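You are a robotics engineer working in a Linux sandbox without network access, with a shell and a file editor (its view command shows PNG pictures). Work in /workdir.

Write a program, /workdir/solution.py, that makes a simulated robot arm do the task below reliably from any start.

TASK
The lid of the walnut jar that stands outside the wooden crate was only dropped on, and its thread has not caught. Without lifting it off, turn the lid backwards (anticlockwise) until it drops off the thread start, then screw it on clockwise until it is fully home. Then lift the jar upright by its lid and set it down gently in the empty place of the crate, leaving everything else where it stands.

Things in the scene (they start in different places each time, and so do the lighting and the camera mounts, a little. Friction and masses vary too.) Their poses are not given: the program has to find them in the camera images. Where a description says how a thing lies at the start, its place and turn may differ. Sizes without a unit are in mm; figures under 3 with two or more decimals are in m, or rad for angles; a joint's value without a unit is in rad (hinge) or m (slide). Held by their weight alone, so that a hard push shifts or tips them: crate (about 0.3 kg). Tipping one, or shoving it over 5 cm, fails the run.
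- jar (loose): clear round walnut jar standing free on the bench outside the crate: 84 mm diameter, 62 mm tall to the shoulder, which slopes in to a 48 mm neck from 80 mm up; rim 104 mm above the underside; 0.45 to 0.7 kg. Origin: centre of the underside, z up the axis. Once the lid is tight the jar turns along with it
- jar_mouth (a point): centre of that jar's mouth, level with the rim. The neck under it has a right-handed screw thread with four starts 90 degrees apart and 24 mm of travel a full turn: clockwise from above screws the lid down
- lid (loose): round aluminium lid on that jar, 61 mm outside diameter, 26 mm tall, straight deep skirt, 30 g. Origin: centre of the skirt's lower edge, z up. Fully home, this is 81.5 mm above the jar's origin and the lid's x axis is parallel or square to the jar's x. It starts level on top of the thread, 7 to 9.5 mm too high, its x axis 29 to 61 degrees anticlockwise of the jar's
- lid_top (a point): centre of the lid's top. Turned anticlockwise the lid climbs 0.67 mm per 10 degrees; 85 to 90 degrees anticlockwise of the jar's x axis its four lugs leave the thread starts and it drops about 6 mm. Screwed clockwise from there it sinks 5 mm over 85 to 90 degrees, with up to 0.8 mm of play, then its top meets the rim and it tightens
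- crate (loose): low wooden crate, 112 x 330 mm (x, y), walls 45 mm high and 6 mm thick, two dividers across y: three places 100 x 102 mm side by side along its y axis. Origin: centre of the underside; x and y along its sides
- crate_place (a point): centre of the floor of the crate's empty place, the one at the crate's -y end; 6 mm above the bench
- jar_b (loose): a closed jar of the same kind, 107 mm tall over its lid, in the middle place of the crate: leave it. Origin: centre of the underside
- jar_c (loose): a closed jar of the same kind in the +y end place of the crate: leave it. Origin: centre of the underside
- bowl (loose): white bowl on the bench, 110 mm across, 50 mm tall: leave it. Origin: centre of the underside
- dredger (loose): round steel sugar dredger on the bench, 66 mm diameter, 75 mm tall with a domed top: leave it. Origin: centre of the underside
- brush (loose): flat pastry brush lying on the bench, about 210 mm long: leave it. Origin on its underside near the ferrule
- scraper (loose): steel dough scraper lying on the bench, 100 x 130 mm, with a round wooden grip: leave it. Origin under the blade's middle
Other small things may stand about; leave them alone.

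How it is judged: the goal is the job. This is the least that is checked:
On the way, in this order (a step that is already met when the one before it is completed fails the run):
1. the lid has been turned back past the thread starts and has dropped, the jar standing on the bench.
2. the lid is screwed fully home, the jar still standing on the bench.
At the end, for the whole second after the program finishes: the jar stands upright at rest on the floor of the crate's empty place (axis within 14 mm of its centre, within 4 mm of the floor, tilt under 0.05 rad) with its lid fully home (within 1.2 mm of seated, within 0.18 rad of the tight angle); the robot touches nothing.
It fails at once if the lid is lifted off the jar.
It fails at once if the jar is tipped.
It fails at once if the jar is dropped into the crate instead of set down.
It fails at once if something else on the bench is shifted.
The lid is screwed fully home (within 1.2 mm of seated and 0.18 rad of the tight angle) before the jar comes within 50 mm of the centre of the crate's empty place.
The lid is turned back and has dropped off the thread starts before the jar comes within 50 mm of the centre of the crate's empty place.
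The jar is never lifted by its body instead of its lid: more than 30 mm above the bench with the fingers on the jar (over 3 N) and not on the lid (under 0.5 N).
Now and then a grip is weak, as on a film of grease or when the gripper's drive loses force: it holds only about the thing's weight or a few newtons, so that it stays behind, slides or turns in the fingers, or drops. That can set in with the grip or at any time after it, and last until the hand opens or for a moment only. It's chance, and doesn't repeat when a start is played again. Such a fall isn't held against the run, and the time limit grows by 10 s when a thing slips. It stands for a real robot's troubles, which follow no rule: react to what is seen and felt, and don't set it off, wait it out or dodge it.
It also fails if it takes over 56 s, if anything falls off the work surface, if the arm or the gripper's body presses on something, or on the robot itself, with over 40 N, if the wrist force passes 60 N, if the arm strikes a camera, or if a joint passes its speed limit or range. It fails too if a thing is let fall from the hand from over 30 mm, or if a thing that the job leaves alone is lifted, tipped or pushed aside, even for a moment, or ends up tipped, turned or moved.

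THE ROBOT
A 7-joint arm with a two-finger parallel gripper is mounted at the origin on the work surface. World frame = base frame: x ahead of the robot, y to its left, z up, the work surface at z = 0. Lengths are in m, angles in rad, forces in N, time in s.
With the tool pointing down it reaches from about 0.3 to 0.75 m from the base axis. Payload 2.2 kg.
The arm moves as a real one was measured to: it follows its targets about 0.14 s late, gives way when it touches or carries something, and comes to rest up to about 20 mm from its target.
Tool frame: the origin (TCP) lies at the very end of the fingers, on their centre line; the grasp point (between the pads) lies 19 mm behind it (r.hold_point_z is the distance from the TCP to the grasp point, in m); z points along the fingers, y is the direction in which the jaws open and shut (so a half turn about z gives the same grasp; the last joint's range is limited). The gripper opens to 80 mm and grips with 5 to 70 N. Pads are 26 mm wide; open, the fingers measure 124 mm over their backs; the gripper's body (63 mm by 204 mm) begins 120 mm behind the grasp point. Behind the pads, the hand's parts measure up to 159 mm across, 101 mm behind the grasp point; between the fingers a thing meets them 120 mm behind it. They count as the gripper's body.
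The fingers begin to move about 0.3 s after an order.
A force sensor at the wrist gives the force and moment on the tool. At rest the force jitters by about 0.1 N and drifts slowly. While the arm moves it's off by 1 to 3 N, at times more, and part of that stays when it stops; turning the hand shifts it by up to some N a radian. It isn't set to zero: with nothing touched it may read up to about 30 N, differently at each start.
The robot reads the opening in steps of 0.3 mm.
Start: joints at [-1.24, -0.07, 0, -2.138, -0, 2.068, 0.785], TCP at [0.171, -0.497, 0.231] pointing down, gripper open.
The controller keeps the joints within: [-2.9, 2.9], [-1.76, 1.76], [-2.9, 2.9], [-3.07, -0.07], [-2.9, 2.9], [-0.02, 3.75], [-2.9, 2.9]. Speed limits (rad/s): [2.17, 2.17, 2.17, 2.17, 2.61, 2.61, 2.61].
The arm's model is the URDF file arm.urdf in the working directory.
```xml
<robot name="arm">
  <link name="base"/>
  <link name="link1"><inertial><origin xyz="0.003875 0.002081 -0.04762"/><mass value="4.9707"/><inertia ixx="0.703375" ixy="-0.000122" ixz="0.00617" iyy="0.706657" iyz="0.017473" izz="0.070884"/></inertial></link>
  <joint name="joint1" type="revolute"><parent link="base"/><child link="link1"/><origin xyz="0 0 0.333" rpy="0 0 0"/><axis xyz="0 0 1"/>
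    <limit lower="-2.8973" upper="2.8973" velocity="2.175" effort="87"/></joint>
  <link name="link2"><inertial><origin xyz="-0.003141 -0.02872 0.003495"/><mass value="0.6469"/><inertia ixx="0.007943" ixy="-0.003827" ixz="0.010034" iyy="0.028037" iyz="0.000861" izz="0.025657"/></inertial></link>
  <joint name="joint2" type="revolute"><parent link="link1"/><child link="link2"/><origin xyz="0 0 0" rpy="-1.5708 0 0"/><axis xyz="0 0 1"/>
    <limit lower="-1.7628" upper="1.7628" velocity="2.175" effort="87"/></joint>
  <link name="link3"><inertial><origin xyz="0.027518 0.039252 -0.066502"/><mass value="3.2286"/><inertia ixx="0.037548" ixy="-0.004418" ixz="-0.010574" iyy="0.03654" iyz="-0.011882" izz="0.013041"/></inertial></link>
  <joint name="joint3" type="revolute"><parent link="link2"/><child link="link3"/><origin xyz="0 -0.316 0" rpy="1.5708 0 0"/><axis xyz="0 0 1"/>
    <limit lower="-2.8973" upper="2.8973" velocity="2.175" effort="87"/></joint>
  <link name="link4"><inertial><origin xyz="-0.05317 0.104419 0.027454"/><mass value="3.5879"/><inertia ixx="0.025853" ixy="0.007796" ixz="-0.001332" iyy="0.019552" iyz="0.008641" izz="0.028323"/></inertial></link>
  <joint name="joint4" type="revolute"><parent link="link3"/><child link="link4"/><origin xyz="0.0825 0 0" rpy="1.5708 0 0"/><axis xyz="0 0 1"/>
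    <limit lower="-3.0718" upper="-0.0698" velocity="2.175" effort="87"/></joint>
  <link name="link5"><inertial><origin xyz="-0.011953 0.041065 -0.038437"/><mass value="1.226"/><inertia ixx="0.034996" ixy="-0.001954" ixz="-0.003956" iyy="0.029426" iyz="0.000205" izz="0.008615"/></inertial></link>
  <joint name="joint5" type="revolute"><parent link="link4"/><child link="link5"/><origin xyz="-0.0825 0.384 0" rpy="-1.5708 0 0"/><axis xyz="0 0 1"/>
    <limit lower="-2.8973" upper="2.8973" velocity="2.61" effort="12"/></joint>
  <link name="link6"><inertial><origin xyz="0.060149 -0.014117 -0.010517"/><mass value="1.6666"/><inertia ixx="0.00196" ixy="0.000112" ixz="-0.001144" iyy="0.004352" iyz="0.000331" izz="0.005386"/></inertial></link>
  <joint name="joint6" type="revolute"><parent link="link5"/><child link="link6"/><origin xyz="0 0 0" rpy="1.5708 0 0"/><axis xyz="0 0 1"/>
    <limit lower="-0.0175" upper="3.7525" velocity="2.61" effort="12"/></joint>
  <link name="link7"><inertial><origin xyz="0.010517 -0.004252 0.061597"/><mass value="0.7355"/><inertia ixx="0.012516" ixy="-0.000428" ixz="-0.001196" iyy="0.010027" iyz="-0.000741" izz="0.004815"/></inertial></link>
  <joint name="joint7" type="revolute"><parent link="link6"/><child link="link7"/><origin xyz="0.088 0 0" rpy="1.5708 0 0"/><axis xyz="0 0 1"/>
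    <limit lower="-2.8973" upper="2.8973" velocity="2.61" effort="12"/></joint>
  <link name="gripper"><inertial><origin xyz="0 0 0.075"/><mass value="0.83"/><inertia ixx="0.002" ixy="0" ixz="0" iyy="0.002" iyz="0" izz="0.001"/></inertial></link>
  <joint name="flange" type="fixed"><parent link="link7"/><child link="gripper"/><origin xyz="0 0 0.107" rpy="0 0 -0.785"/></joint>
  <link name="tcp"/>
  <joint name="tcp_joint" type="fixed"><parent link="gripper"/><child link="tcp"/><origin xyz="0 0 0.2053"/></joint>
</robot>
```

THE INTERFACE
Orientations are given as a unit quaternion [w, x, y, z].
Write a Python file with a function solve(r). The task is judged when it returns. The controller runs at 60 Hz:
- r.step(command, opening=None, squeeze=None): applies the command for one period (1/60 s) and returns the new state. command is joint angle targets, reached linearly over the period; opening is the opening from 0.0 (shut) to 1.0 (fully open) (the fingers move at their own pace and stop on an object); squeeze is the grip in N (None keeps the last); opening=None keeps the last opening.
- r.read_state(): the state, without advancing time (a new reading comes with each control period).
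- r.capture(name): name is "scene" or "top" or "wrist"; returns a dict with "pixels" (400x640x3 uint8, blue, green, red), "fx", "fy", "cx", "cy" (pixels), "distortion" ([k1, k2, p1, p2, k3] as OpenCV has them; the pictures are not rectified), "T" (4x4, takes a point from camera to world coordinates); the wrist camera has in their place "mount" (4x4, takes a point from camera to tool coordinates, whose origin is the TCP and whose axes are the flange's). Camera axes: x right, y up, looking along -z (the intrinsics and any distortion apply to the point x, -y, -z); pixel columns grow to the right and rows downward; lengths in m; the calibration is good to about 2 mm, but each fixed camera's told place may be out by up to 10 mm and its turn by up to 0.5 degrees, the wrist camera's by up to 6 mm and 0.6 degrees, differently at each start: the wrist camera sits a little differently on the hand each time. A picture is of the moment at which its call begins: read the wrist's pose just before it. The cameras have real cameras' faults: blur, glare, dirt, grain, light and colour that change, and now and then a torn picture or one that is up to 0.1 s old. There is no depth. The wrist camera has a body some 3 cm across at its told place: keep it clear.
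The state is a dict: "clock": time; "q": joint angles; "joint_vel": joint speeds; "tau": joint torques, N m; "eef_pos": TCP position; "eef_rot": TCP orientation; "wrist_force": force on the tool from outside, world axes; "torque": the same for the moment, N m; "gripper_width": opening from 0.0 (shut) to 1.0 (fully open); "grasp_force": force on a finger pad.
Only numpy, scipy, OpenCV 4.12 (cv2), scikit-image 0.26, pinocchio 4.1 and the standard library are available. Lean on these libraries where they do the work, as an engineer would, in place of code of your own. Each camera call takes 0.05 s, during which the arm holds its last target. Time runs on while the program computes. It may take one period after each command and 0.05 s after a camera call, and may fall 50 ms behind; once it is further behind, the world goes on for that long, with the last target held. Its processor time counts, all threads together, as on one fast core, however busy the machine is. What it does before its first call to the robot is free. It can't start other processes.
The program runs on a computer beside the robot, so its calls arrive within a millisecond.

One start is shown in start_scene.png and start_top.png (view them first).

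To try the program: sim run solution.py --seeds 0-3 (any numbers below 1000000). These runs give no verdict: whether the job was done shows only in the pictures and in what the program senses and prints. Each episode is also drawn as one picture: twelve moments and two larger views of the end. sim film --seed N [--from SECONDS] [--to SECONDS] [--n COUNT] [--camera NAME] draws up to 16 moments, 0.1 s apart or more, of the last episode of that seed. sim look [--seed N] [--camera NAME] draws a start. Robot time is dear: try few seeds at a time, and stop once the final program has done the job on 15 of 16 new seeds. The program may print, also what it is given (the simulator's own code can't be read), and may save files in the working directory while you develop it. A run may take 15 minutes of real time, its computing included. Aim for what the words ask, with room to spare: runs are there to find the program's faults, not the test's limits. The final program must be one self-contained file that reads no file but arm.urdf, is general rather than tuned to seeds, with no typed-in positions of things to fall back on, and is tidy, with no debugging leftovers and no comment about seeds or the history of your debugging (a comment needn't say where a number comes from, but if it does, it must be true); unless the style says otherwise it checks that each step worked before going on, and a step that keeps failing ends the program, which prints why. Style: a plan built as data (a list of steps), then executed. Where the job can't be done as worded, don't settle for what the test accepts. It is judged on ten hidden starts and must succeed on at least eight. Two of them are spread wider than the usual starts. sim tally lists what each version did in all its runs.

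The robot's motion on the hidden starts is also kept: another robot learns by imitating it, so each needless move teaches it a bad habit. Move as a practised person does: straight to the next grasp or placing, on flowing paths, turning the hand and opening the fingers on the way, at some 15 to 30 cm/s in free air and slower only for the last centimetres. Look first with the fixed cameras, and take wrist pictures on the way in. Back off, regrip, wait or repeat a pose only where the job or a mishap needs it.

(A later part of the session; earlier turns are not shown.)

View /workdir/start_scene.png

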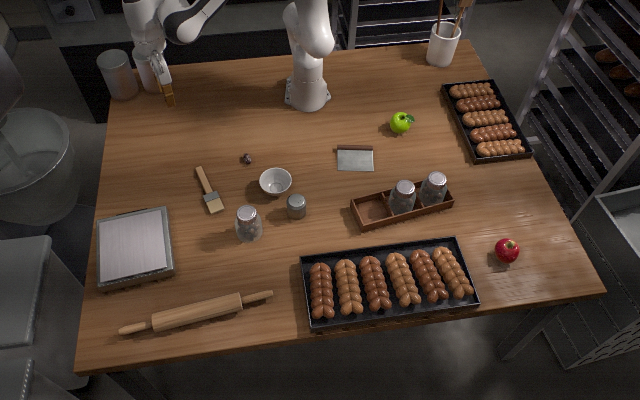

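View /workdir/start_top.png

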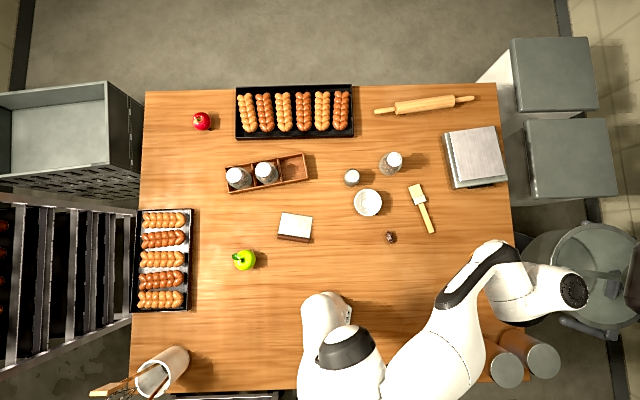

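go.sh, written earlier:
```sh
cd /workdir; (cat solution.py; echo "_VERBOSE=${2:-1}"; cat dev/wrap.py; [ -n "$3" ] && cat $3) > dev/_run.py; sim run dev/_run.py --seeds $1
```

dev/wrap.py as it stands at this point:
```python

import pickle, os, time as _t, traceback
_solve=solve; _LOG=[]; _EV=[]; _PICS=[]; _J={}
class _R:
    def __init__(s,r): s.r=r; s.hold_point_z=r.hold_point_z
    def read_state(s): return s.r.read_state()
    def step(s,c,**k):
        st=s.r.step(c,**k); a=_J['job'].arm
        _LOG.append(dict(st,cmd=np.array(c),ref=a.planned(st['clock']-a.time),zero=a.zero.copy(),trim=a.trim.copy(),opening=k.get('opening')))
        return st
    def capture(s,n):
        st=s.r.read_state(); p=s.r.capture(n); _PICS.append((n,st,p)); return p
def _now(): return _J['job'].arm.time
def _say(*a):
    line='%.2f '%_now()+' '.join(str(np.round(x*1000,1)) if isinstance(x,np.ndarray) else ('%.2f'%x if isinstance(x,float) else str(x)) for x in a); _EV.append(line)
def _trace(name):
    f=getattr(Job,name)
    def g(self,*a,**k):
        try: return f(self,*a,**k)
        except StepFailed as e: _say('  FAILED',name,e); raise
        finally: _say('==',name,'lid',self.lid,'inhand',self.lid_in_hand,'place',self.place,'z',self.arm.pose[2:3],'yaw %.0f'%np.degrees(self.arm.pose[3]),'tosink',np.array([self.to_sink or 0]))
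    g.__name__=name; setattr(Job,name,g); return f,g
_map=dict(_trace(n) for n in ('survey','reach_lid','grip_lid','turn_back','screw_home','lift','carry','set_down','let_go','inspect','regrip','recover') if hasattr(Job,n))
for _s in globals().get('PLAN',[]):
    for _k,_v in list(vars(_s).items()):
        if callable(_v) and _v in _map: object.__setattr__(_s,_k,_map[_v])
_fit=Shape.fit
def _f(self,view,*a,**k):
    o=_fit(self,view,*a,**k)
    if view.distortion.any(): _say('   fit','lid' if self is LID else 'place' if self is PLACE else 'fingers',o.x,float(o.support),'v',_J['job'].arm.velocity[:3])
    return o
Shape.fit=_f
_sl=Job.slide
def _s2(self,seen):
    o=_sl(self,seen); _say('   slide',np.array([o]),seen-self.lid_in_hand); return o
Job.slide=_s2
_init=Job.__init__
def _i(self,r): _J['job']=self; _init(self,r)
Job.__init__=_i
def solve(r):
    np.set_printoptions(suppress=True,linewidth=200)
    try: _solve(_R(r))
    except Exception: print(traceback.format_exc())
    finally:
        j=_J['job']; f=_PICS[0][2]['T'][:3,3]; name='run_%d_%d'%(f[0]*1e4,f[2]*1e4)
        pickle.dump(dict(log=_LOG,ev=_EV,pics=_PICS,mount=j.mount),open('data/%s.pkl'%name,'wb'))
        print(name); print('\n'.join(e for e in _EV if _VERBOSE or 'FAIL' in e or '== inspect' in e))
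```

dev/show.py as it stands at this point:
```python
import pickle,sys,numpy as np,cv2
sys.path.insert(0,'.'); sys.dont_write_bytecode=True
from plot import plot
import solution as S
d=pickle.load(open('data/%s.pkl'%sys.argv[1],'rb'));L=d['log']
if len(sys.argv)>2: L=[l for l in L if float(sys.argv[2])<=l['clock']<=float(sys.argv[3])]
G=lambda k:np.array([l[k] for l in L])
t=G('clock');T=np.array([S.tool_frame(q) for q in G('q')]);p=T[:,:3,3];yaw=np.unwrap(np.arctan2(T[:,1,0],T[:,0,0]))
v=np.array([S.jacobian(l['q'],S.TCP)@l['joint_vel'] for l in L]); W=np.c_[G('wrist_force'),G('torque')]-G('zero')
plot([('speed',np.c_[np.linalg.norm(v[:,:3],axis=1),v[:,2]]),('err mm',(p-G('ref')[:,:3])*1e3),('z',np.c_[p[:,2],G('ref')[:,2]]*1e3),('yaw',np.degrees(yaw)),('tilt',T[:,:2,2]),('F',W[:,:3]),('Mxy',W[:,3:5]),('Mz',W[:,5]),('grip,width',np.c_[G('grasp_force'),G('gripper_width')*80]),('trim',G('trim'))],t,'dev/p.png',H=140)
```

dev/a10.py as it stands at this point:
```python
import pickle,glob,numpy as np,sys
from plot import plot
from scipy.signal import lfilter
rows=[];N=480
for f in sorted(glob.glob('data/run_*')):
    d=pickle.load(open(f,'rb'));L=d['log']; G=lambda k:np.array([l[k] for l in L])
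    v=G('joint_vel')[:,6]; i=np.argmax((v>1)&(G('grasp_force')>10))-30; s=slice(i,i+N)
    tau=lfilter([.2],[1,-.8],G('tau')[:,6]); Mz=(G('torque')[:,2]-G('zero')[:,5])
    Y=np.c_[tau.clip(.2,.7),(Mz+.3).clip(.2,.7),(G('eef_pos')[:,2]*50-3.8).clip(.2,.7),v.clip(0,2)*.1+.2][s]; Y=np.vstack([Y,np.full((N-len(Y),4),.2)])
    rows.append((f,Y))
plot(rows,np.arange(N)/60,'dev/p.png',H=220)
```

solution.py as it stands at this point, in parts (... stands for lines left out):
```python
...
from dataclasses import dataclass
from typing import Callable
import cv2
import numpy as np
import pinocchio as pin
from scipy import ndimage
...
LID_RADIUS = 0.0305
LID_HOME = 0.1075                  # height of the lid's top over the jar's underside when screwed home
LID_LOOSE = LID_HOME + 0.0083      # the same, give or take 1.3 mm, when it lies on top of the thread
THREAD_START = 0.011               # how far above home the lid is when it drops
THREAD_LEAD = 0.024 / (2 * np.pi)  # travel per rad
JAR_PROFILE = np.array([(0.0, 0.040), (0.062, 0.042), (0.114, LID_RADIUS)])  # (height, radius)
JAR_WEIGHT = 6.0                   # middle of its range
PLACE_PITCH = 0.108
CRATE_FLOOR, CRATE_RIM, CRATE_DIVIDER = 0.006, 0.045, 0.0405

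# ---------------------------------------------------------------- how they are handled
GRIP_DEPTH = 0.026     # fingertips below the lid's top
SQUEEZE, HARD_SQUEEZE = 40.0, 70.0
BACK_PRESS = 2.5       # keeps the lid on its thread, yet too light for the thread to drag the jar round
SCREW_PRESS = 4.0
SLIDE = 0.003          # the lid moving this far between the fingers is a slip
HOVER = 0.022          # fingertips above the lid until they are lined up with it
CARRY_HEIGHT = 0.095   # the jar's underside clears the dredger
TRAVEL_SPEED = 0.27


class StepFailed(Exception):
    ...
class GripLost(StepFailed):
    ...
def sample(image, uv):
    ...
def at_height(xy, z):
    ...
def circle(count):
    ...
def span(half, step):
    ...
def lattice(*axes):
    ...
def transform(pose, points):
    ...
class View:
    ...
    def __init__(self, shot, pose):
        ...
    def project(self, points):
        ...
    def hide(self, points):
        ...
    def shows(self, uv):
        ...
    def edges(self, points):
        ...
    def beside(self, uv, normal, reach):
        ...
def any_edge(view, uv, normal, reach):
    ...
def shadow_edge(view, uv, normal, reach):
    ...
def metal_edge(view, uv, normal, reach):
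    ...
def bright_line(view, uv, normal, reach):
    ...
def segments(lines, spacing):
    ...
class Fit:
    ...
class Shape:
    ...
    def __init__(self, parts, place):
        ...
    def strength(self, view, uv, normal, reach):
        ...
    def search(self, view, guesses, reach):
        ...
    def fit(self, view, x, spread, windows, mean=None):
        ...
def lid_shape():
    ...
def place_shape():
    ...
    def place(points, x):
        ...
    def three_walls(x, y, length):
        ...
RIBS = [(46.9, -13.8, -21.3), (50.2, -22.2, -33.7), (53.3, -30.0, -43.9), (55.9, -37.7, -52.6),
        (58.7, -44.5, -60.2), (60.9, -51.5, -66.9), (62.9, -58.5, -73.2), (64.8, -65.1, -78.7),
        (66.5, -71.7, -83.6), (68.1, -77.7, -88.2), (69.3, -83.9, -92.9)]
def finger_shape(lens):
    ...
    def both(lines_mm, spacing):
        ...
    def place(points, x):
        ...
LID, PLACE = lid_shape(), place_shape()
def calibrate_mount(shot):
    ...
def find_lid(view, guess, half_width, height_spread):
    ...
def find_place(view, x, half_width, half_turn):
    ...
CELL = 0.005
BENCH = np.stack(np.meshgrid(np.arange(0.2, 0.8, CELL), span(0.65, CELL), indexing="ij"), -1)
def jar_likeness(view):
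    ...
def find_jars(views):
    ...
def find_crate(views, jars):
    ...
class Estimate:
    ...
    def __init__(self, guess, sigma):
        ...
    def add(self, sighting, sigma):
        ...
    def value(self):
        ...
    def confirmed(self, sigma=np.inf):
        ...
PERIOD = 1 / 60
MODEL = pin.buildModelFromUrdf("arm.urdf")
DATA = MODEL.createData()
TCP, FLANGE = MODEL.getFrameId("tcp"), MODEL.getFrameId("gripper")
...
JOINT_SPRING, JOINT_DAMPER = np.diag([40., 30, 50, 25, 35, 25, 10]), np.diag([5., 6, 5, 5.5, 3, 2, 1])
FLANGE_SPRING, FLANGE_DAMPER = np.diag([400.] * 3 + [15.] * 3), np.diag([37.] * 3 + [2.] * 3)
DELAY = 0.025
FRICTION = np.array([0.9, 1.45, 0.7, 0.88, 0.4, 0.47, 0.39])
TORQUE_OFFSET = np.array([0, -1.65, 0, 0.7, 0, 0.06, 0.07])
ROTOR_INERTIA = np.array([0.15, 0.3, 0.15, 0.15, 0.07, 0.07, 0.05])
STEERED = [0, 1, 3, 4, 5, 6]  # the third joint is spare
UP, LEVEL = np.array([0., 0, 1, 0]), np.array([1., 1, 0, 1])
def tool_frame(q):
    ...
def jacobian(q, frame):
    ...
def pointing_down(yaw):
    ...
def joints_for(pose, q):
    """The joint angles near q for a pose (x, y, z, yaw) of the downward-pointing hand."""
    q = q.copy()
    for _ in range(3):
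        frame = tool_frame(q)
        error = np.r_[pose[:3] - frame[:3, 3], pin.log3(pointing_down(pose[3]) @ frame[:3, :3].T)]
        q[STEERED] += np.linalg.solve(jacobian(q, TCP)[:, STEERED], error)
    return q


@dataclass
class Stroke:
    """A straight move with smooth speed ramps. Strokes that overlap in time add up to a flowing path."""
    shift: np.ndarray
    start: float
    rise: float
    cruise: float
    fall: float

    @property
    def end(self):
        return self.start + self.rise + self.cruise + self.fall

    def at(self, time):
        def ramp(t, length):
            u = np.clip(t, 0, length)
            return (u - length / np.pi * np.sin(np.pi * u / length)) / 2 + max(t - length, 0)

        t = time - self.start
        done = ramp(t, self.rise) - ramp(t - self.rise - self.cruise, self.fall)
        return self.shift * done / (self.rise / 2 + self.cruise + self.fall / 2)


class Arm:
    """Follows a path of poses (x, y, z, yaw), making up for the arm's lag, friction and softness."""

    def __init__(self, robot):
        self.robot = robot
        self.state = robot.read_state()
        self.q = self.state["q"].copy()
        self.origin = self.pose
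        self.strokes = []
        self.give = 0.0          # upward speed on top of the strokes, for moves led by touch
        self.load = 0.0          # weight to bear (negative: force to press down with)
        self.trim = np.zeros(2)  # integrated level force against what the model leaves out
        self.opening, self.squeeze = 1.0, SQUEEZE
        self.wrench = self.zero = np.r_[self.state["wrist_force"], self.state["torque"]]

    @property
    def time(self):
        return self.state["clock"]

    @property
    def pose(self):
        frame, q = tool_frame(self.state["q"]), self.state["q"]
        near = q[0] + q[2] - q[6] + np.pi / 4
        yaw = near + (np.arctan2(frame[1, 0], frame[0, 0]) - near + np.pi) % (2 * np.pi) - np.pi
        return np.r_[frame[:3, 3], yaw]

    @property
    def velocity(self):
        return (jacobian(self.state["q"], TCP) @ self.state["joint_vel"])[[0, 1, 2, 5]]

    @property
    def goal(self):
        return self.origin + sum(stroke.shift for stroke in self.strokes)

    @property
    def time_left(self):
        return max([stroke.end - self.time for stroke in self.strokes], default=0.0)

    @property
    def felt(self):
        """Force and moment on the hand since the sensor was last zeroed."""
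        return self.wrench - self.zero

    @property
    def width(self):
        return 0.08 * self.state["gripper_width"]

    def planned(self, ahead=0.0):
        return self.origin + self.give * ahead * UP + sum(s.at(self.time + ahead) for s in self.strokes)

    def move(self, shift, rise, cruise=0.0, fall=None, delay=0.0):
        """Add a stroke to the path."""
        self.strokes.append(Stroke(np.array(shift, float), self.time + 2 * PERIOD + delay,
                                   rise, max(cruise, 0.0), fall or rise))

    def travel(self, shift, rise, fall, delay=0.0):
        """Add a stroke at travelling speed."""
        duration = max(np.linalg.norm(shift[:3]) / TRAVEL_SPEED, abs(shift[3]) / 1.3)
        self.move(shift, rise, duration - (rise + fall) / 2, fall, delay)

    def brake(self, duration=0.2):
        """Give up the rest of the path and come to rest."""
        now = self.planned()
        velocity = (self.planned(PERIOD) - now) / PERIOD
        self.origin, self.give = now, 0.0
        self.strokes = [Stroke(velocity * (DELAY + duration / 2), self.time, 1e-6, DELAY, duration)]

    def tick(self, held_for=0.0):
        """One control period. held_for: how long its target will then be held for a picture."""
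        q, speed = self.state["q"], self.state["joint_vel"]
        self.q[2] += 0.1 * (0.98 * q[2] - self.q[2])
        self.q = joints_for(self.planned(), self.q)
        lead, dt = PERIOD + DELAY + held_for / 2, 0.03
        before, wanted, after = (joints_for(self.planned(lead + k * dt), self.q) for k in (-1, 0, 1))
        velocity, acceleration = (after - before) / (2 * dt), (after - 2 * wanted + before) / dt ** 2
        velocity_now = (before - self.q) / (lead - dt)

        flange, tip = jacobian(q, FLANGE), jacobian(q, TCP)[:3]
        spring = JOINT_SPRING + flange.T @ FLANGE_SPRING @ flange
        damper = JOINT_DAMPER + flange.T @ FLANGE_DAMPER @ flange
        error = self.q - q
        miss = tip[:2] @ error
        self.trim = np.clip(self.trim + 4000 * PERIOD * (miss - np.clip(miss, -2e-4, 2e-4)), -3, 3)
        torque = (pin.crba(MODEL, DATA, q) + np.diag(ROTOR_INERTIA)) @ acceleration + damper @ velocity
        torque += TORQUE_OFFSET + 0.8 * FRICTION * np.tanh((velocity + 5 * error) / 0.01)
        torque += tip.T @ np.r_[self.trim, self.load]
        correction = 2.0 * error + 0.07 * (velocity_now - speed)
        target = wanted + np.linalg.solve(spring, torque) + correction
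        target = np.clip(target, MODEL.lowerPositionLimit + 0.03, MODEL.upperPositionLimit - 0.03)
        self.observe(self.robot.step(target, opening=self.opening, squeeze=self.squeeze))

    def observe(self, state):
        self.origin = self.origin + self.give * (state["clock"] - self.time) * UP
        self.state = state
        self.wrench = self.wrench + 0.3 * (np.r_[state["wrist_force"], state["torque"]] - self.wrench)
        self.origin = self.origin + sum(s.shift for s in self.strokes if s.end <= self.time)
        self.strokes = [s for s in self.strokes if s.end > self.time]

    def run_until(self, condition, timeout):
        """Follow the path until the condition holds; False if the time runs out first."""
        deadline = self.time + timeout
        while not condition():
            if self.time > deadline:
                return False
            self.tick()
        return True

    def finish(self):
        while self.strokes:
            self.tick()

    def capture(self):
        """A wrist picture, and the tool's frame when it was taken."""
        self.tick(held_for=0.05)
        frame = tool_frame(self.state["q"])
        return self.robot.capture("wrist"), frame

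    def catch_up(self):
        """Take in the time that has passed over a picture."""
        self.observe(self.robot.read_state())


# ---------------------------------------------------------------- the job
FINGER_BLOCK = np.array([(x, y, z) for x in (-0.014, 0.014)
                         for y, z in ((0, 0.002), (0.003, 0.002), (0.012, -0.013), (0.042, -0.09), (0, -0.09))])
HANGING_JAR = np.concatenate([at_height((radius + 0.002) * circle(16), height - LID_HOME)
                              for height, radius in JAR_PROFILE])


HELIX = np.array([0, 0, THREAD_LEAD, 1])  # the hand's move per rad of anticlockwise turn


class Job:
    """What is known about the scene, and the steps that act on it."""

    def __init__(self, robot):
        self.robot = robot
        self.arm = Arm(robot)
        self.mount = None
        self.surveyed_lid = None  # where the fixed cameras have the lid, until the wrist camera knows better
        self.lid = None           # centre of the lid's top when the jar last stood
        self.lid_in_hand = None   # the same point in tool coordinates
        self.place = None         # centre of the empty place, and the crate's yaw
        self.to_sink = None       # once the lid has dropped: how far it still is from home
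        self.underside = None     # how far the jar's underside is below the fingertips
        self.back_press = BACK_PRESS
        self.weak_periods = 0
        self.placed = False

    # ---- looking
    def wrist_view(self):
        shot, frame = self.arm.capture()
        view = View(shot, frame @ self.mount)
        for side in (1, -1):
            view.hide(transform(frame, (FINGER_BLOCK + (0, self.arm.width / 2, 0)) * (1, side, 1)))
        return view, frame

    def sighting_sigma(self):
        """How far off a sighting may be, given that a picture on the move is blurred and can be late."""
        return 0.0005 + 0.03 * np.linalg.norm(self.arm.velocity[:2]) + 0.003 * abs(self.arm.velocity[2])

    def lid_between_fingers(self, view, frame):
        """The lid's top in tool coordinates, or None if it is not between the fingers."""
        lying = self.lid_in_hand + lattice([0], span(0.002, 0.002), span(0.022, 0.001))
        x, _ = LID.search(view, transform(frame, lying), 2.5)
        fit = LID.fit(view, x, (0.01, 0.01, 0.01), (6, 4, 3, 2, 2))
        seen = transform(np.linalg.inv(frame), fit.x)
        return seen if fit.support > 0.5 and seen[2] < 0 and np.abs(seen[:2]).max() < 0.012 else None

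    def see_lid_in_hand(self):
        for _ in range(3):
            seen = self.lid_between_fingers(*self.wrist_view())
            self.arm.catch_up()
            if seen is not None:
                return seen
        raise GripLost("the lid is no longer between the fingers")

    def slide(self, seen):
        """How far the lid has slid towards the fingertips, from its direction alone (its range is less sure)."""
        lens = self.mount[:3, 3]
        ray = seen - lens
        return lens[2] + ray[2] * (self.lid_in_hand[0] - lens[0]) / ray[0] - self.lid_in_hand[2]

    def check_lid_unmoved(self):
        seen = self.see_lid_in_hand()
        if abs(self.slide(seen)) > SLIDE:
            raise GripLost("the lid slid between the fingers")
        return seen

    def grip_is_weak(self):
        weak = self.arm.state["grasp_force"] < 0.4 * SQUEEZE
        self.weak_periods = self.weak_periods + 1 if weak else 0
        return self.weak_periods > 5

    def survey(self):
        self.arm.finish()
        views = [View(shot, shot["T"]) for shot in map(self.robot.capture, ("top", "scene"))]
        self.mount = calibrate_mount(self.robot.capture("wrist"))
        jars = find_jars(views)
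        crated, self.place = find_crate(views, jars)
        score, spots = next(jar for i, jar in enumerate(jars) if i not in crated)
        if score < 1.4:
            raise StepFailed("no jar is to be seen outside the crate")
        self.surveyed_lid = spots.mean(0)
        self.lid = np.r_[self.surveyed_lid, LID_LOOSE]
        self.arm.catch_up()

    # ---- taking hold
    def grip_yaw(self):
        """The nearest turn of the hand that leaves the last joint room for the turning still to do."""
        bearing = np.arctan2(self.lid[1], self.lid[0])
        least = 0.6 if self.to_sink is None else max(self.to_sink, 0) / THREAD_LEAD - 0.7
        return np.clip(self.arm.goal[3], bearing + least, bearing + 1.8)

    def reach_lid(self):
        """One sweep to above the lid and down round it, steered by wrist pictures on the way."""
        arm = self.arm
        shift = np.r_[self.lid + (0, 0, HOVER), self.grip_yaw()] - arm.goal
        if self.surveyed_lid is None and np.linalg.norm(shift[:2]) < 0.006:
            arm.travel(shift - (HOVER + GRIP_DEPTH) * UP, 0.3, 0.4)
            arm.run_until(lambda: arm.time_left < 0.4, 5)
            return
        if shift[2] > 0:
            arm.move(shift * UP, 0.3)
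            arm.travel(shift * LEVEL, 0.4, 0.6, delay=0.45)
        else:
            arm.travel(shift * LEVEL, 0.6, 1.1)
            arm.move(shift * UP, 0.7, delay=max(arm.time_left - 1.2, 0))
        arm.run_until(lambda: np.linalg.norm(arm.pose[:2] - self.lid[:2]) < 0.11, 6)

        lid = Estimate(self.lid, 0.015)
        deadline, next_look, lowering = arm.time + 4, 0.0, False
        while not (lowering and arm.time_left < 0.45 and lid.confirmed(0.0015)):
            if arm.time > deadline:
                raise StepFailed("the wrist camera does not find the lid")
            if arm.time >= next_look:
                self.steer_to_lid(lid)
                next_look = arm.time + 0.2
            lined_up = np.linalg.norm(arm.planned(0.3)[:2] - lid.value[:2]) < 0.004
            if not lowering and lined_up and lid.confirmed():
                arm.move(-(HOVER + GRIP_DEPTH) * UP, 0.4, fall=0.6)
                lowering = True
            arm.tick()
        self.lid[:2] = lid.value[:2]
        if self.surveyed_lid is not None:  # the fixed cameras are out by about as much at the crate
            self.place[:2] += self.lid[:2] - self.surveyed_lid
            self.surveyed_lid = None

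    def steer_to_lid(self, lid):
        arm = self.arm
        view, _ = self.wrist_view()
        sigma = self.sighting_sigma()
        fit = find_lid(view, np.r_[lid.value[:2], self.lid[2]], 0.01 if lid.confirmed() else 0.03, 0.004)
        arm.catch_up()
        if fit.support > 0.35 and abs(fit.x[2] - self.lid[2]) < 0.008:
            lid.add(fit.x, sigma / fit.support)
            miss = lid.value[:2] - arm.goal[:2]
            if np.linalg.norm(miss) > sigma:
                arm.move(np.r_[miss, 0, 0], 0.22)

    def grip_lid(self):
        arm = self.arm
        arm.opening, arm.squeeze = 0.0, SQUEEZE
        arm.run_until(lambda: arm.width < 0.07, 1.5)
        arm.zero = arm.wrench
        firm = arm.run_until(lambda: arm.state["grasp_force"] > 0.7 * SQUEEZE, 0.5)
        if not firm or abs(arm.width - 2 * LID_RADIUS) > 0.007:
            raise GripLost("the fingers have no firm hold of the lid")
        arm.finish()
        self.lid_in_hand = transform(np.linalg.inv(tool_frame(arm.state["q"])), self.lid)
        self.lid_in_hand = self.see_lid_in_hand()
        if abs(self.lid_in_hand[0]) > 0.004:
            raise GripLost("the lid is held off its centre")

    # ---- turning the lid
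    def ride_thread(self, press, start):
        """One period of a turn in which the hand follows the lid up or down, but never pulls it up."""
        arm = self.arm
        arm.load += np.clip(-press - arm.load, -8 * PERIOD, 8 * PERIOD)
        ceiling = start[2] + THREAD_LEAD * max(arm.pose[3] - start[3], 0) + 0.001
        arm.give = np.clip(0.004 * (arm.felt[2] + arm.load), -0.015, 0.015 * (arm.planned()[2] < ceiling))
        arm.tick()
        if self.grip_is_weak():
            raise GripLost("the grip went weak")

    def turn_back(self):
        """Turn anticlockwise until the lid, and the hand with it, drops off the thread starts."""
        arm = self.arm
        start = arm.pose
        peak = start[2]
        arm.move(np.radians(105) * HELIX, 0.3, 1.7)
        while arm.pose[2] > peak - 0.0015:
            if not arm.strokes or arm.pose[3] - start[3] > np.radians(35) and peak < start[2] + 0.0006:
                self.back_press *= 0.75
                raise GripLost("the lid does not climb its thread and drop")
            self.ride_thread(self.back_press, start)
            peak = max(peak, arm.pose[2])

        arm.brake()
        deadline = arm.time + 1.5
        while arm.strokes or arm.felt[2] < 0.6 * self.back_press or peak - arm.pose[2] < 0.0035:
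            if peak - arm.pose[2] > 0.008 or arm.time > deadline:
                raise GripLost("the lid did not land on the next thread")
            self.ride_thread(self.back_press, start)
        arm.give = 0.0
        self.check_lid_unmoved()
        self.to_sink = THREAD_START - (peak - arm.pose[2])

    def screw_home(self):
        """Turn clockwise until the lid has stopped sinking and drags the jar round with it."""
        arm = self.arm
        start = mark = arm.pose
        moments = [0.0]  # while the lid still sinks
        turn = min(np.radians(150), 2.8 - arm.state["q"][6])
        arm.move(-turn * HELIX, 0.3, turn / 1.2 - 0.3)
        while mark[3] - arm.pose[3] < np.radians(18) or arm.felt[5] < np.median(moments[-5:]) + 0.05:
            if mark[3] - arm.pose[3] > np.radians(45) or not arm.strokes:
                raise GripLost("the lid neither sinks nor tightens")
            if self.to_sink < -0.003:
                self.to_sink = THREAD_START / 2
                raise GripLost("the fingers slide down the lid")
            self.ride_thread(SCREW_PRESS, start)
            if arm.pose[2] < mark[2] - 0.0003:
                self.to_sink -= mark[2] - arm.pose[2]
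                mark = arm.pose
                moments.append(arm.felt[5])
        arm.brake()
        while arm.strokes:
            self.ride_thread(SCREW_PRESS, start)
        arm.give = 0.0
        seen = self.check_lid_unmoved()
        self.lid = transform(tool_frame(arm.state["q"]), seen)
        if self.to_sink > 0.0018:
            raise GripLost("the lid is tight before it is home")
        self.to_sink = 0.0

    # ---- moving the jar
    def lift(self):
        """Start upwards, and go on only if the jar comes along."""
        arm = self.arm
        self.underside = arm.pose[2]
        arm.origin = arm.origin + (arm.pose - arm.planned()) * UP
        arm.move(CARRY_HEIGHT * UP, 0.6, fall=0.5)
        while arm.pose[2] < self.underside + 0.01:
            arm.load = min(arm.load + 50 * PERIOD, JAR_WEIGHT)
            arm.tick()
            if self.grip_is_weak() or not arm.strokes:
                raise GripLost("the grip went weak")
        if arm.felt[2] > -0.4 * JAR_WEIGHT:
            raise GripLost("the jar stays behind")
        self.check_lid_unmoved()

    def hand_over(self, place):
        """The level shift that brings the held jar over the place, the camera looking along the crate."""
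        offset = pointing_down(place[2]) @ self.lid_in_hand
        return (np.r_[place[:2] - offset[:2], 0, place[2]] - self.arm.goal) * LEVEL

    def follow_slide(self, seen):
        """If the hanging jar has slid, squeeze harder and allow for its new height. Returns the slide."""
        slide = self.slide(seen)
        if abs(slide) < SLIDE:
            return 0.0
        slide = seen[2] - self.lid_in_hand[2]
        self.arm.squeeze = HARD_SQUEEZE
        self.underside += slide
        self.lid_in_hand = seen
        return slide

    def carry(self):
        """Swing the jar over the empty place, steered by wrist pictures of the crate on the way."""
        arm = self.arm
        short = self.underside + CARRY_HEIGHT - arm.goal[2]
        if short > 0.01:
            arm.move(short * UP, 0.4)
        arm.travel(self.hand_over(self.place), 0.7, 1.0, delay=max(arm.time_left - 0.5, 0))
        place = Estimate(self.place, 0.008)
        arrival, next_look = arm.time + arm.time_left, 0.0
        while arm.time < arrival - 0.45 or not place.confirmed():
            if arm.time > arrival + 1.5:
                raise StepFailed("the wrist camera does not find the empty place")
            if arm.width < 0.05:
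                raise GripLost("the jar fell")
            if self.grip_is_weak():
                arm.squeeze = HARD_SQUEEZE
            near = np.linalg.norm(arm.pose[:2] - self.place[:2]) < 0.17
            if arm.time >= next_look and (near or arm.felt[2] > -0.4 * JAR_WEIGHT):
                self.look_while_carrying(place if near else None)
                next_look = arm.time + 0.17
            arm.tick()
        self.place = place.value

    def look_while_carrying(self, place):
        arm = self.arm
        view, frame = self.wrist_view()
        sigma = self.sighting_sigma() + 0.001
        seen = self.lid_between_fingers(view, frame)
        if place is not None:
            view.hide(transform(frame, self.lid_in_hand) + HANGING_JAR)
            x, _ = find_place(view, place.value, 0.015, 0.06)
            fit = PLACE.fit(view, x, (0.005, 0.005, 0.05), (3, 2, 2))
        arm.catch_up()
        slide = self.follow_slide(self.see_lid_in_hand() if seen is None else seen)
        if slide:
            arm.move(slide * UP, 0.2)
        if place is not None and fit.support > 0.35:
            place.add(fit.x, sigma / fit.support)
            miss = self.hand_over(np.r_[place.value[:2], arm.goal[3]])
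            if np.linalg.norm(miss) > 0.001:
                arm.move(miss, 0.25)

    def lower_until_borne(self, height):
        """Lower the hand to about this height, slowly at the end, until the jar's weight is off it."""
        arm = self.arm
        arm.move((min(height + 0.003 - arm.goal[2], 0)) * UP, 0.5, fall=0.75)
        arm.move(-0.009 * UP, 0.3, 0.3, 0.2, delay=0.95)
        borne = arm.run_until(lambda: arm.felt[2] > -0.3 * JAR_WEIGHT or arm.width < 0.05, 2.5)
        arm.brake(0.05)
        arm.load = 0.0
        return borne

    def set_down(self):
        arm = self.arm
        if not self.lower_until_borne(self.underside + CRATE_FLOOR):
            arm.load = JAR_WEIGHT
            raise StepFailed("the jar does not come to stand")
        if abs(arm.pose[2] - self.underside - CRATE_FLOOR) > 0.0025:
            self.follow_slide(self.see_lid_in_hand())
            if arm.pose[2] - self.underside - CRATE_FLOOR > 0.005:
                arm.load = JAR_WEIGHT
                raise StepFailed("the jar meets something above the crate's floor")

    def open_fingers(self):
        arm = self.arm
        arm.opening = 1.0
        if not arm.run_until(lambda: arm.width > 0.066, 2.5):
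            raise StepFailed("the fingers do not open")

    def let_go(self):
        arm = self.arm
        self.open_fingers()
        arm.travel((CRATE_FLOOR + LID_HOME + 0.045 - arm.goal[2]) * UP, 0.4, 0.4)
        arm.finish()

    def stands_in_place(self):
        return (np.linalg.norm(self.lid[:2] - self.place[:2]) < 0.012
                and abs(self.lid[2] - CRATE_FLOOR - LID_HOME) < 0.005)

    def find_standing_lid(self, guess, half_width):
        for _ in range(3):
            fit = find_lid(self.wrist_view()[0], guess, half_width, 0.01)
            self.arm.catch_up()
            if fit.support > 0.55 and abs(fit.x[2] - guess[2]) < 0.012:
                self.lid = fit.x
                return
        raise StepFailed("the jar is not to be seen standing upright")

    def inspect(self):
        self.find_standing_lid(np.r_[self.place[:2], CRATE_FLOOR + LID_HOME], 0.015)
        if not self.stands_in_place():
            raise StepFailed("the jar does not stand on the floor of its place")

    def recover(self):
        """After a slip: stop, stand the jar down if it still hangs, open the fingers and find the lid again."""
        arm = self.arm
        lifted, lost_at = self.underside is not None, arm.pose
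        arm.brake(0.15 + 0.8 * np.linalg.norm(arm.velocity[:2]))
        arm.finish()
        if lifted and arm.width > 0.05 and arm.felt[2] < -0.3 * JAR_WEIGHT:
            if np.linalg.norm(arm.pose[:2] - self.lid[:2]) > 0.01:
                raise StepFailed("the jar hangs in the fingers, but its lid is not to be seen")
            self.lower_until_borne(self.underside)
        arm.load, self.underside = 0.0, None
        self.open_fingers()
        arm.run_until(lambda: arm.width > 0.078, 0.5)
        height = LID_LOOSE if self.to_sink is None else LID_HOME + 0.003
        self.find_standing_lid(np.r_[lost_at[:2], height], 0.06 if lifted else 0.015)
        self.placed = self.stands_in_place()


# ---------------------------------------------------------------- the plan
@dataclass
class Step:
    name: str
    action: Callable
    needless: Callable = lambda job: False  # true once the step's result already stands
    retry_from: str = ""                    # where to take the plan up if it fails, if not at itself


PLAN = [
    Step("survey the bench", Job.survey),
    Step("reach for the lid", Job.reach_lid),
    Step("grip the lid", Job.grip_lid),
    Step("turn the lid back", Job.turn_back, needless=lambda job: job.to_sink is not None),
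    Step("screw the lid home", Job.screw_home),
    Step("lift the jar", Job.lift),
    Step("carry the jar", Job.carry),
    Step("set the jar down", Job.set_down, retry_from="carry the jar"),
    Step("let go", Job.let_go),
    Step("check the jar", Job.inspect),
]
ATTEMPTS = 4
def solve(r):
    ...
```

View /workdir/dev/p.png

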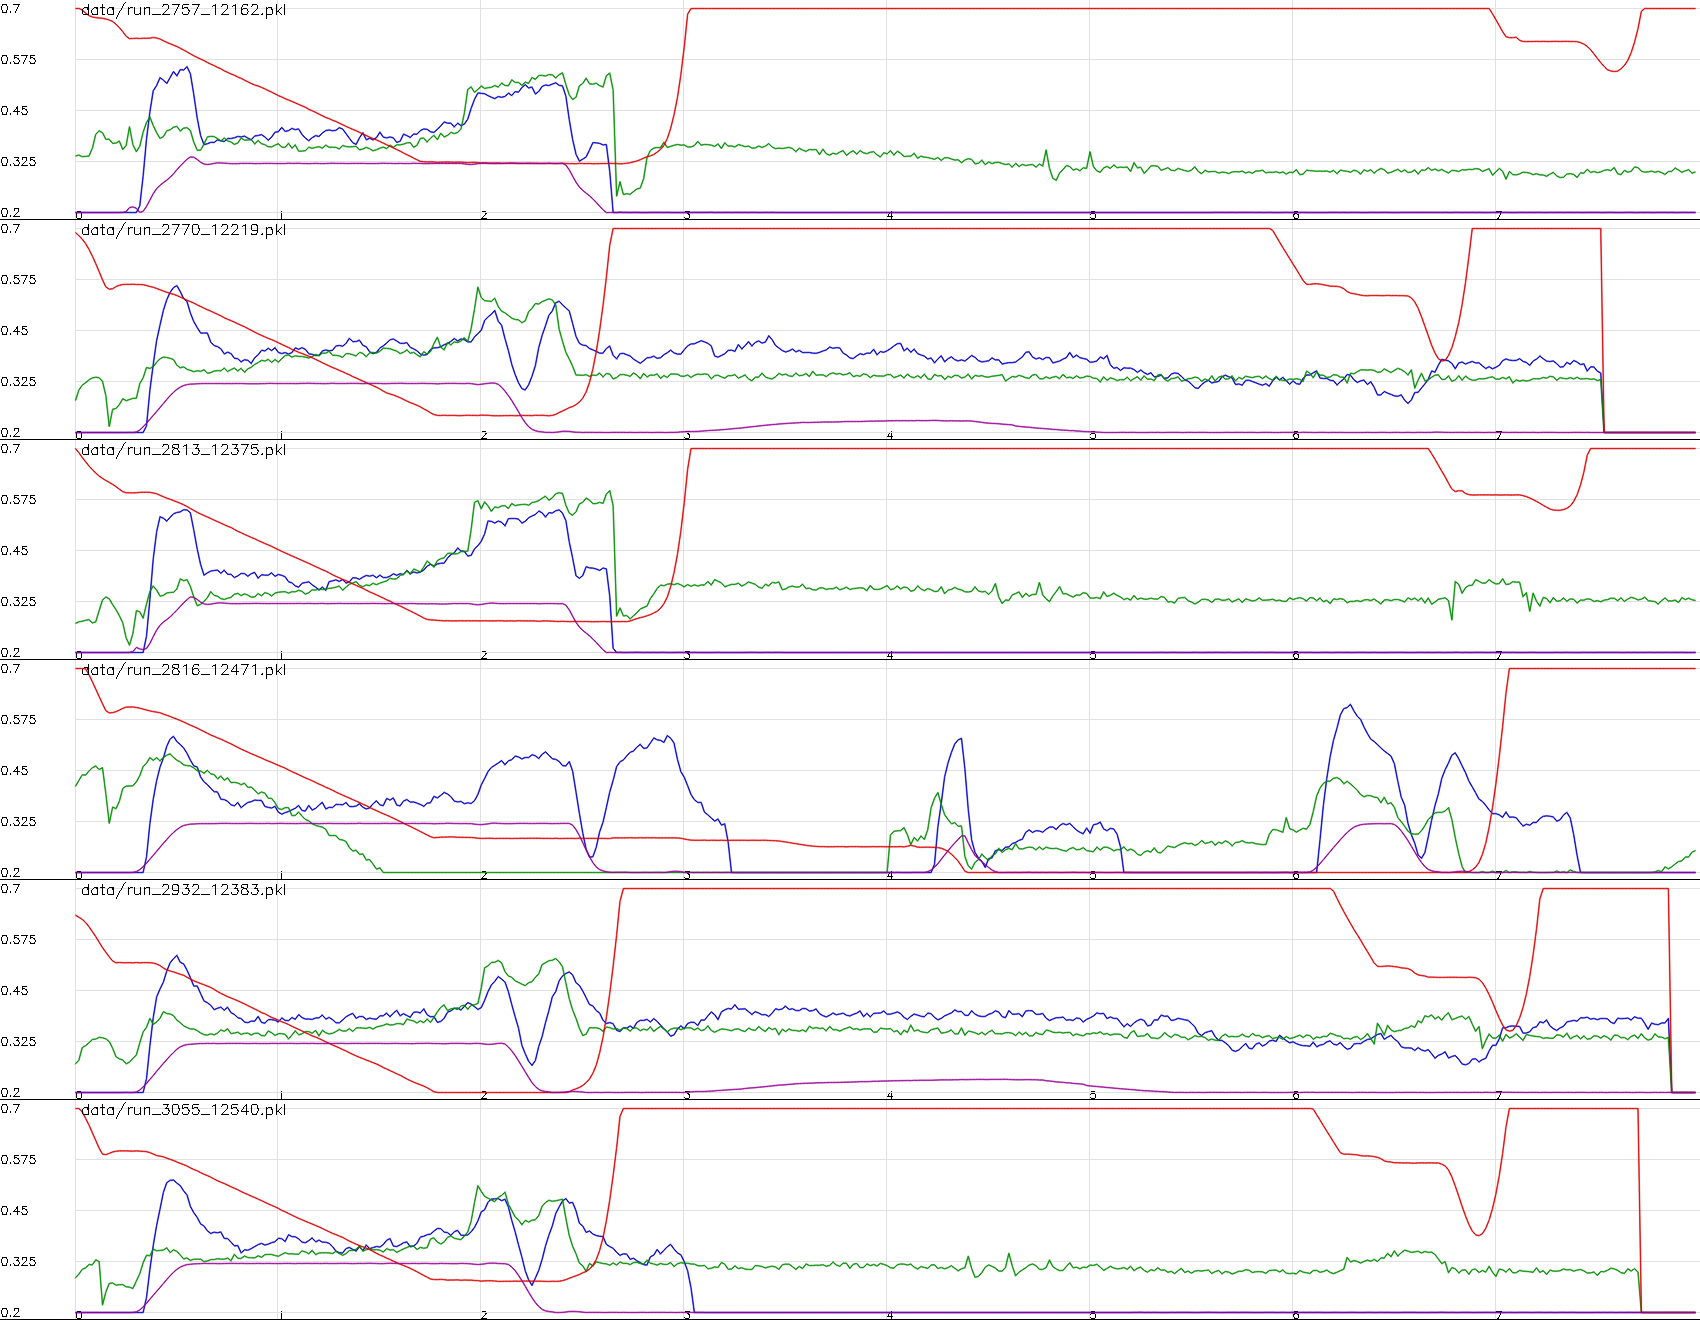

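```bash
cd /workdir; cat > dev/ed.py <<'E'
def edit(*pairs,f='solution.py'):
    s=open(f).read()
    for a,b in pairs:
        assert s.count(a)==1,(s.count(a),a)
        s=s.replace(a,b)
    open(f,'w').write(s)
def between(a,b,f='solution.py'):
    s=open(f).read(); i=s.index(a); return s[i:s.index(b,i)]
E
python3 -B - <<'E'
import sys; sys.path.insert(0,'dev')
from ed import *
edit(
('SLIDE = 0.003  ','SLIDE = 0.0035 '),
('''        self.wrench = self.zero = np.r_[self.state["wrist_force"], self.state["torque"]]
''','''        self.force = self.zero = self.state["wrist_force"][2]  # vertical, smoothed
        self.twist = 0.0         # the last joint's torque, smoothed: unlike the sensor's it does not drift
'''),
('''"""Force and moment on the hand since the sensor was last zeroed."""
        return self.wrench - self.zero''','''"""Upward force on the hand since the sensor was last zeroed."""
        return self.force - self.zero'''),
('''        self.wrench = self.wrench + 0.3 * (np.r_[state["wrist_force"], state["torque"]] - self.wrench)
''','''        self.force += 0.3 * (state["wrist_force"][2] - self.force)
        self.twist += 0.25 * (state["tau"][6] - self.twist)
'''),
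('arm.zero = arm.wrench','arm.zero = arm.force'),
('''    def tick(self, held_for''','''    def stay_at_height(self):
        """Make the height that the hand has come to by touch the planned one."""
        self.origin, self.give = self.origin + (self.pose - self.planned()) * UP, 0.0

    def tick(self, held_for'''),
('        arm.origin = arm.origin + (arm.pose - arm.planned()) * UP\n','        arm.stay_at_height()\n'),
('''        self.weak_periods = 0
''','''        self.running_twist = [RUNNING_TWIST]
        self.weak_periods = 0
'''),
('SCREW_PRESS = 4.0\n',"""SCREW_PRESS, TIGHTEN_PRESS = 4.0, 6.0
RUNNING_TWIST = 0.38   # the last joint's usual torque (N m) while the lid runs down its thread
"""),
(between('    def screw_home','    # ---- moving the jar'),'''    def screw_home(self):
        """Turn clockwise until the lid has stopped sinking, has used up its play and drags the jar round."""
        arm = self.arm
        start = mark = arm.pose  # mark: where the lid last sank
        turn = min(np.radians(160), 2.8 - arm.state["q"][6])
        arm.move(-turn * HELIX, 0.3, turn / 1.2 - 0.3)
        level_turn = 0.0
        while level_turn < np.radians(22) or arm.twist < np.median(self.running_twist) + 0.05:
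            if level_turn > np.radians(45) or not arm.strokes:
                raise GripLost("the lid neither sinks nor tightens")
            if self.to_sink < -0.003:
                raise GripLost("the fingers slide down the lid")
            self.ride_thread(TIGHTEN_PRESS if level_turn > np.radians(9) else SCREW_PRESS, start)
            if arm.pose[2] < mark[2] - 0.0003:
                self.to_sink -= mark[2] - arm.pose[2]
                mark = arm.pose
                if start[3] - mark[3] > np.radians(25):
                    self.running_twist.append(arm.twist)
            level_turn = mark[3] - arm.pose[3]
        arm.brake()
        while arm.strokes:
            self.ride_thread(0.0, start)
        arm.stay_at_height()
        self.lid = transform(tool_frame(arm.state["q"]), self.check_lid_unmoved())
        if self.to_sink > 0.0018:
            raise GripLost("the lid is tight before it is home")

'''),
('''        slide = seen[2] - self.lid_in_hand[2]
        self.arm.squeeze = HARD_SQUEEZE
        self.underside += slide
        self.lid_in_hand = seen
''','''        self.arm.squeeze = HARD_SQUEEZE
        self.underside += slide
        self.lid_in_hand = self.lid_in_hand + (0, 0, slide)
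'''),
(between('    def lower_until_borne','    def set_down'),'''    def lower_until_borne(self, height):
        """Lower the hand to about this height, slowly at the end, until the jar's weight starts to leave it."""
        arm = self.arm
        arm.move(min(height + 0.004 - arm.goal[2], 0) * UP, 0.5, fall=0.75)
        arm.move(-0.014 * UP, 0.3, 0.5, 0.2, delay=0.9)
        hanging, borne = arm.felt, False
        while arm.strokes and not borne:
            arm.tick()
            hanging += 0.03 * (arm.felt - hanging)
            slow = abs(arm.velocity[2]) < 0.03 and arm.time_left < 1.0
            borne = arm.felt > (hanging + 1.8 if slow else -0.2 * JAR_WEIGHT) or arm.width < 0.05
        arm.brake(0.05)
        arm.stay_at_height()
        if borne:
            arm.load = 0.0
        return borne

'''),
('''            arm.load = JAR_WEIGHT
            raise StepFailed("the jar does not come''','''            raise StepFailed("the jar does not come'''),
('''        arm.brake(0.15 + 0.8 * np.linalg.norm(arm.velocity[:2]))
''','''        if not lifted:
            arm.opening = 1.0
        arm.brake(0.15 + 0.8 * np.linalg.norm(arm.velocity[:2]))
'''),
('''        self.placed = self.stands_in_place()
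''','''        self.placed = self.stands_in_place()
        self.lid[2] = max(self.lid[2], LID_HOME)
'''),
('''            arm.travel(shift - (HOVER + GRIP_DEPTH) * UP, 0.3, 0.4)
            arm.run_until(lambda: arm.time_left < 0.4, 5)
''','''            arm.travel(shift - (HOVER + GRIP_DEPTH) * UP, 0.22, 0.22)
            arm.run_until(lambda: arm.time_left < 0.48, 5)
'''),
('''            if not lowering and lined_up and lid.confirmed():
                arm.move(-(HOVER + GRIP_DEPTH) * UP, 0.4, fall=0.6)
                lowering = True
''','''            if not lowering and lined_up and lid.confirmed(0.008):
                arm.move(-(HOVER + GRIP_DEPTH) * UP, 0.4, fall=0.6)
                arm.zero, lowering = arm.force, True
            if lowering and arm.felt > 8:
                arm.brake(0.05)
                self.lid[:2] = lid.value[:2]
                raise StepFailed("a finger meets something on the way down")
'''),
)
s=open('solution.py').read().replace('felt[2]','felt'); open('solution.py','w').write(s)
edit(("zero=a.zero.copy()","zero=np.r_[0,0,a.zero,0,0,0]"),("trim=a.trim.copy()","trim=a.trim.copy(),twist=a.twist"),f='dev/wrap.py')
edit(("('Mz',W[:,5])","('tau7',G('twist'))"),("W=np.c_[G('wrist_force'),G('torque')]-G('zero')","W=np.c_[G('wrist_force'),G('torque')]; W-=W[0]"),f='dev/show.py')
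E
cat > dev/stats.py <<'E'
import pickle,glob,sys,os,numpy as np,re
sys.path.insert(0,'.'); sys.dont_write_bytecode=True
np.set_printoptions(precision=1,suppress=True,linewidth=200)
for f in sorted(glob.glob('data/run_*'),key=os.path.getmtime)[-int(sys.argv[1]):]:
    d=pickle.load(open(f,'rb'));L=d['log']; G=lambda k:np.array([l[k] for l in L]); t=G('clock')
    F=G('wrist_force'); g=G('grasp_force'); w=G('gripper_width')*80; op=G('opening')
    i=np.argmax(g>5)
    weak=(g<30)&(op==0)&(w<62); weak[1:]&=np.convolve(w<62,np.ones(5),'full')[1:len(w)]==5
    ed=np.flatnonzero(np.diff(np.r_[0,weak,0])).reshape(-1,2)
    ev=d['ev']; sl=[float(re.search(r'slide \[ *(\S+?) *\]',e)[1]) for e in ev if ' slide [' in e]
    def get(k,pat):
        return [re.search(pat,e)[1] for e in ev if '== '+k in e and re.search(pat,e)]
    print(f[5:-4],'T %.1f'%t[-1],'dF grasp',F[i-8:i-3].mean(0)-F[0],'end',F[-3:].mean(0)-F[0],'maxslide %.1f'%max(np.abs(sl),default=0),'sink',get('turn_back',r'tosink \[(.*)\]'),get('screw_home',r'tosink \[(.*)\]'),'inhand',get('grip_lid',r'inhand \[(.*?)\]')[:1],'weak',[(round(float(t[a]),1),round(float(t[b-1]-t[a]),2),int(G('eef_pos')[a,2]*1e3)) for a,b in ed])
E
bash dev/go.sh 6-13 0; python3 dev/stats.py 8
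```

```text
seed 6: ran (14.27 s, 0.17 s of it while the program computed)
  peaks (forces smoothed over 0.04 s; joint_speed as a share of its limit): {'wrist_N': 6.63, 'joint_speed': 0.46}
  printed:
    Done after 13.0 s: the jar stands in the crate, its lid screwed home.
    run_2717_12167
    12.97 == inspect lid [452.5 107.4 114.9] inhand [ -0.8  -0.4 -23.1] place [452.1 107.8 -67.7] z [158.3] yaw -4 tosink [0.3]
seed 7: ran (14.46 s, 0.36 s of it while the program computed)
  peaks (forces smoothed over 0.04 s; joint_speed as a share of its limit): {'wrist_N': 8.25, 'joint_speed': 0.46}
  printed:
    Done after 13.0 s: the jar stands in the crate, its lid screwed home.
    run_2596_12257
    12.98 == inspect lid [567.5 216.6 115.3] inhand [ -0.6  -0.3 -24.8] place [ 566.5  217.7 -173.8] z [158.2] yaw -10 tosink [0.3]
seed 8: ran (15.49 s, 0.53 s of it while the program computed)
  peaks (forces smoothed over 0.04 s; joint_speed as a share of its limit): {'wrist_N': 7.95, 'joint_speed': 0.47}
  printed:
    Done after 14.0 s: the jar stands in the crate, its lid screwed home.
    run_2777_12539
    13.98 == inspect lid [572.5 281.7 114.9] inhand [ -0.3  -0.  -25.1] place [571.8 281.9 178.6] z [158.1] yaw 8 tosink [0.4]
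seed 9: ran (13.81 s, 0.28 s of it while the program computed)
  peaks (forces smoothed over 0.04 s; joint_speed as a share of its limit): {'wrist_N': 8.63, 'joint_speed': 0.46}
  printed:
    Done after 12.5 s: the jar stands in the crate, its lid screwed home.
    run_2951_12351
    12.51 == inspect lid [509.8  47.2 114.2] inhand [ -0.5  -1.8 -22. ] place [508.4  48.6 176.3] z [158.2] yaw 10 tosink [0.6]
seed 10: ran (13.82 s, 0.15 s of it while the program computed)
  peaks (forces smoothed over 0.04 s; joint_speed as a share of its limit): {'wrist_N': 7.15, 'joint_speed': 0.46}
  printed:
    Done after 12.5 s: the jar stands in the crate, its lid screwed home.
    run_2744_12378
    12.52 == inspect lid [560.9 179.  114.2] inhand [ -0.5  -0.3 -23.1] place [ 559.6  179.5 -219.4] z [158.1] yaw -13 tosink [0.5]
seed 11: ran (14.58 s, 0.28 s of it while the program computed)
  peaks (forces smoothed over 0.04 s; joint_speed as a share of its limit): {'wrist_N': 8.48, 'joint_speed': 0.47}
  printed:
    Done after 13.3 s: the jar stands in the crate, its lid screwed home.
    run_2870_12521
    13.28 == inspect lid [472.6  69.9 114.5] inhand [ -0.5  -0.4 -24.2] place [ 471.9   70.5 -282. ] z [158.3] yaw -16 tosink [-1.9]
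seed 12: ran (15.41 s, 0.33 s of it while the program computed)
  peaks (forces smoothed over 0.04 s; joint_speed as a share of its limit): {'wrist_N': 6.29, 'joint_speed': 0.46}
  printed:
    Done after 14.1 s: the jar stands in the crate, its lid screwed home.
    run_2840_12222
    14.11 == inspect lid [550.1 271.1 115.6] inhand [ -0.4   0.1 -23.5] place [ 549.4  271.2 -141.5] z [158.1] yaw -9 tosink [0.4]
seed 13: ran (14.23 s, 0.33 s of it while the program computed)
  peaks (forces smoothed over 0.04 s; joint_speed as a share of its limit): {'wrist_N': 6.82, 'joint_speed': 0.46}
  printed:
    Done after 12.9 s: the jar stands in the crate, its lid screwed home.
    run_3018_12485
    12.88 == inspect lid [522.9 217.4 114.9] inhand [ -0.4  -0.  -24.6] place [ 521.7  217.3 -122.9] z [158.2] yaw -7 tosink [0.3]
seed 6 drawn, picture: /workdir/pics/film_32_6.png
seed 7 drawn, picture: /workdir/pics/film_32_7.png
seed 8 drawn, picture: /workdir/pics/film_32_8.png
seed 9 drawn, picture: /workdir/pics/film_32_9.png
seed 10 drawn, picture: /workdir/pics/film_32_10.png
seed 11 drawn, picture: /workdir/pics/film_32_11.png
seed 12 drawn, picture: /workdir/pics/film_32_12.png
seed 13 drawn, picture: /workdir/pics/film_32_13.png
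8 run
run_2717_12167 T 12.9 dF grasp [-1.4 -0.4  0.1] end [-1.2 -0.1 -0.2] maxslide 2.0 sink ['6.7'] ['0.3'] inhand [' -0.8  -0.4 -23.1'] weak []
run_2951_12351 T 12.5 dF grasp [-0.5  0.9 -0.1] end [-0.5  0.6 -0.4] maxslide 1.7 sink ['6.7'] ['0.6'] inhand [' -0.5  -1.8 -22. '] weak []
run_2777_12539 T 13.9 dF grasp [ 1.7 -0.1  0.1] end [ 1.8  0.4 -0.2] maxslide 0.3 sink ['6.8'] ['0.4'] inhand [' -0.3  -0.  -25.1'] weak []
run_2596_12257 T 12.9 dF grasp [-0.9  0.2  0. ] end [-0.8  0.3 -0.4] maxslide 0.8 sink ['6.7'] ['0.3'] inhand [' -0.6  -0.3 -24.8'] weak []
run_2744_12378 T 12.5 dF grasp [ 0.4 -0.4  0.2] end [ 0.1 -0.6 -0.1] maxslide 2.3 sink ['6.8'] ['0.5'] inhand [' -0.5  -0.3 -23.1'] weak []
run_2870_12521 T 13.2 dF grasp [0.5 0.4 0.1] end [ 0.2  0.3 -0.2] maxslide 1.2 sink ['6.7'] ['-1.9'] inhand [' -0.5  -0.4 -24.2'] weak [(8.0, 0.07, 82)]
run_3018_12485 T 12.8 dF grasp [ 0.5 -0.8  0. ] end [ 0.4 -0.6 -0.4] maxslide 0.9 sink ['6.7'] ['0.3'] inhand [' -0.4  -0.  -24.6'] weak []
run_2840_12222 T 14.1 dF grasp [ 0.4 -0.2  0.1] end [ 0.3 -0.3  0. ] maxslide 1.3 sink ['6.8'] ['0.4'] inhand [' -0.4   0.1 -23.5'] weak []
```

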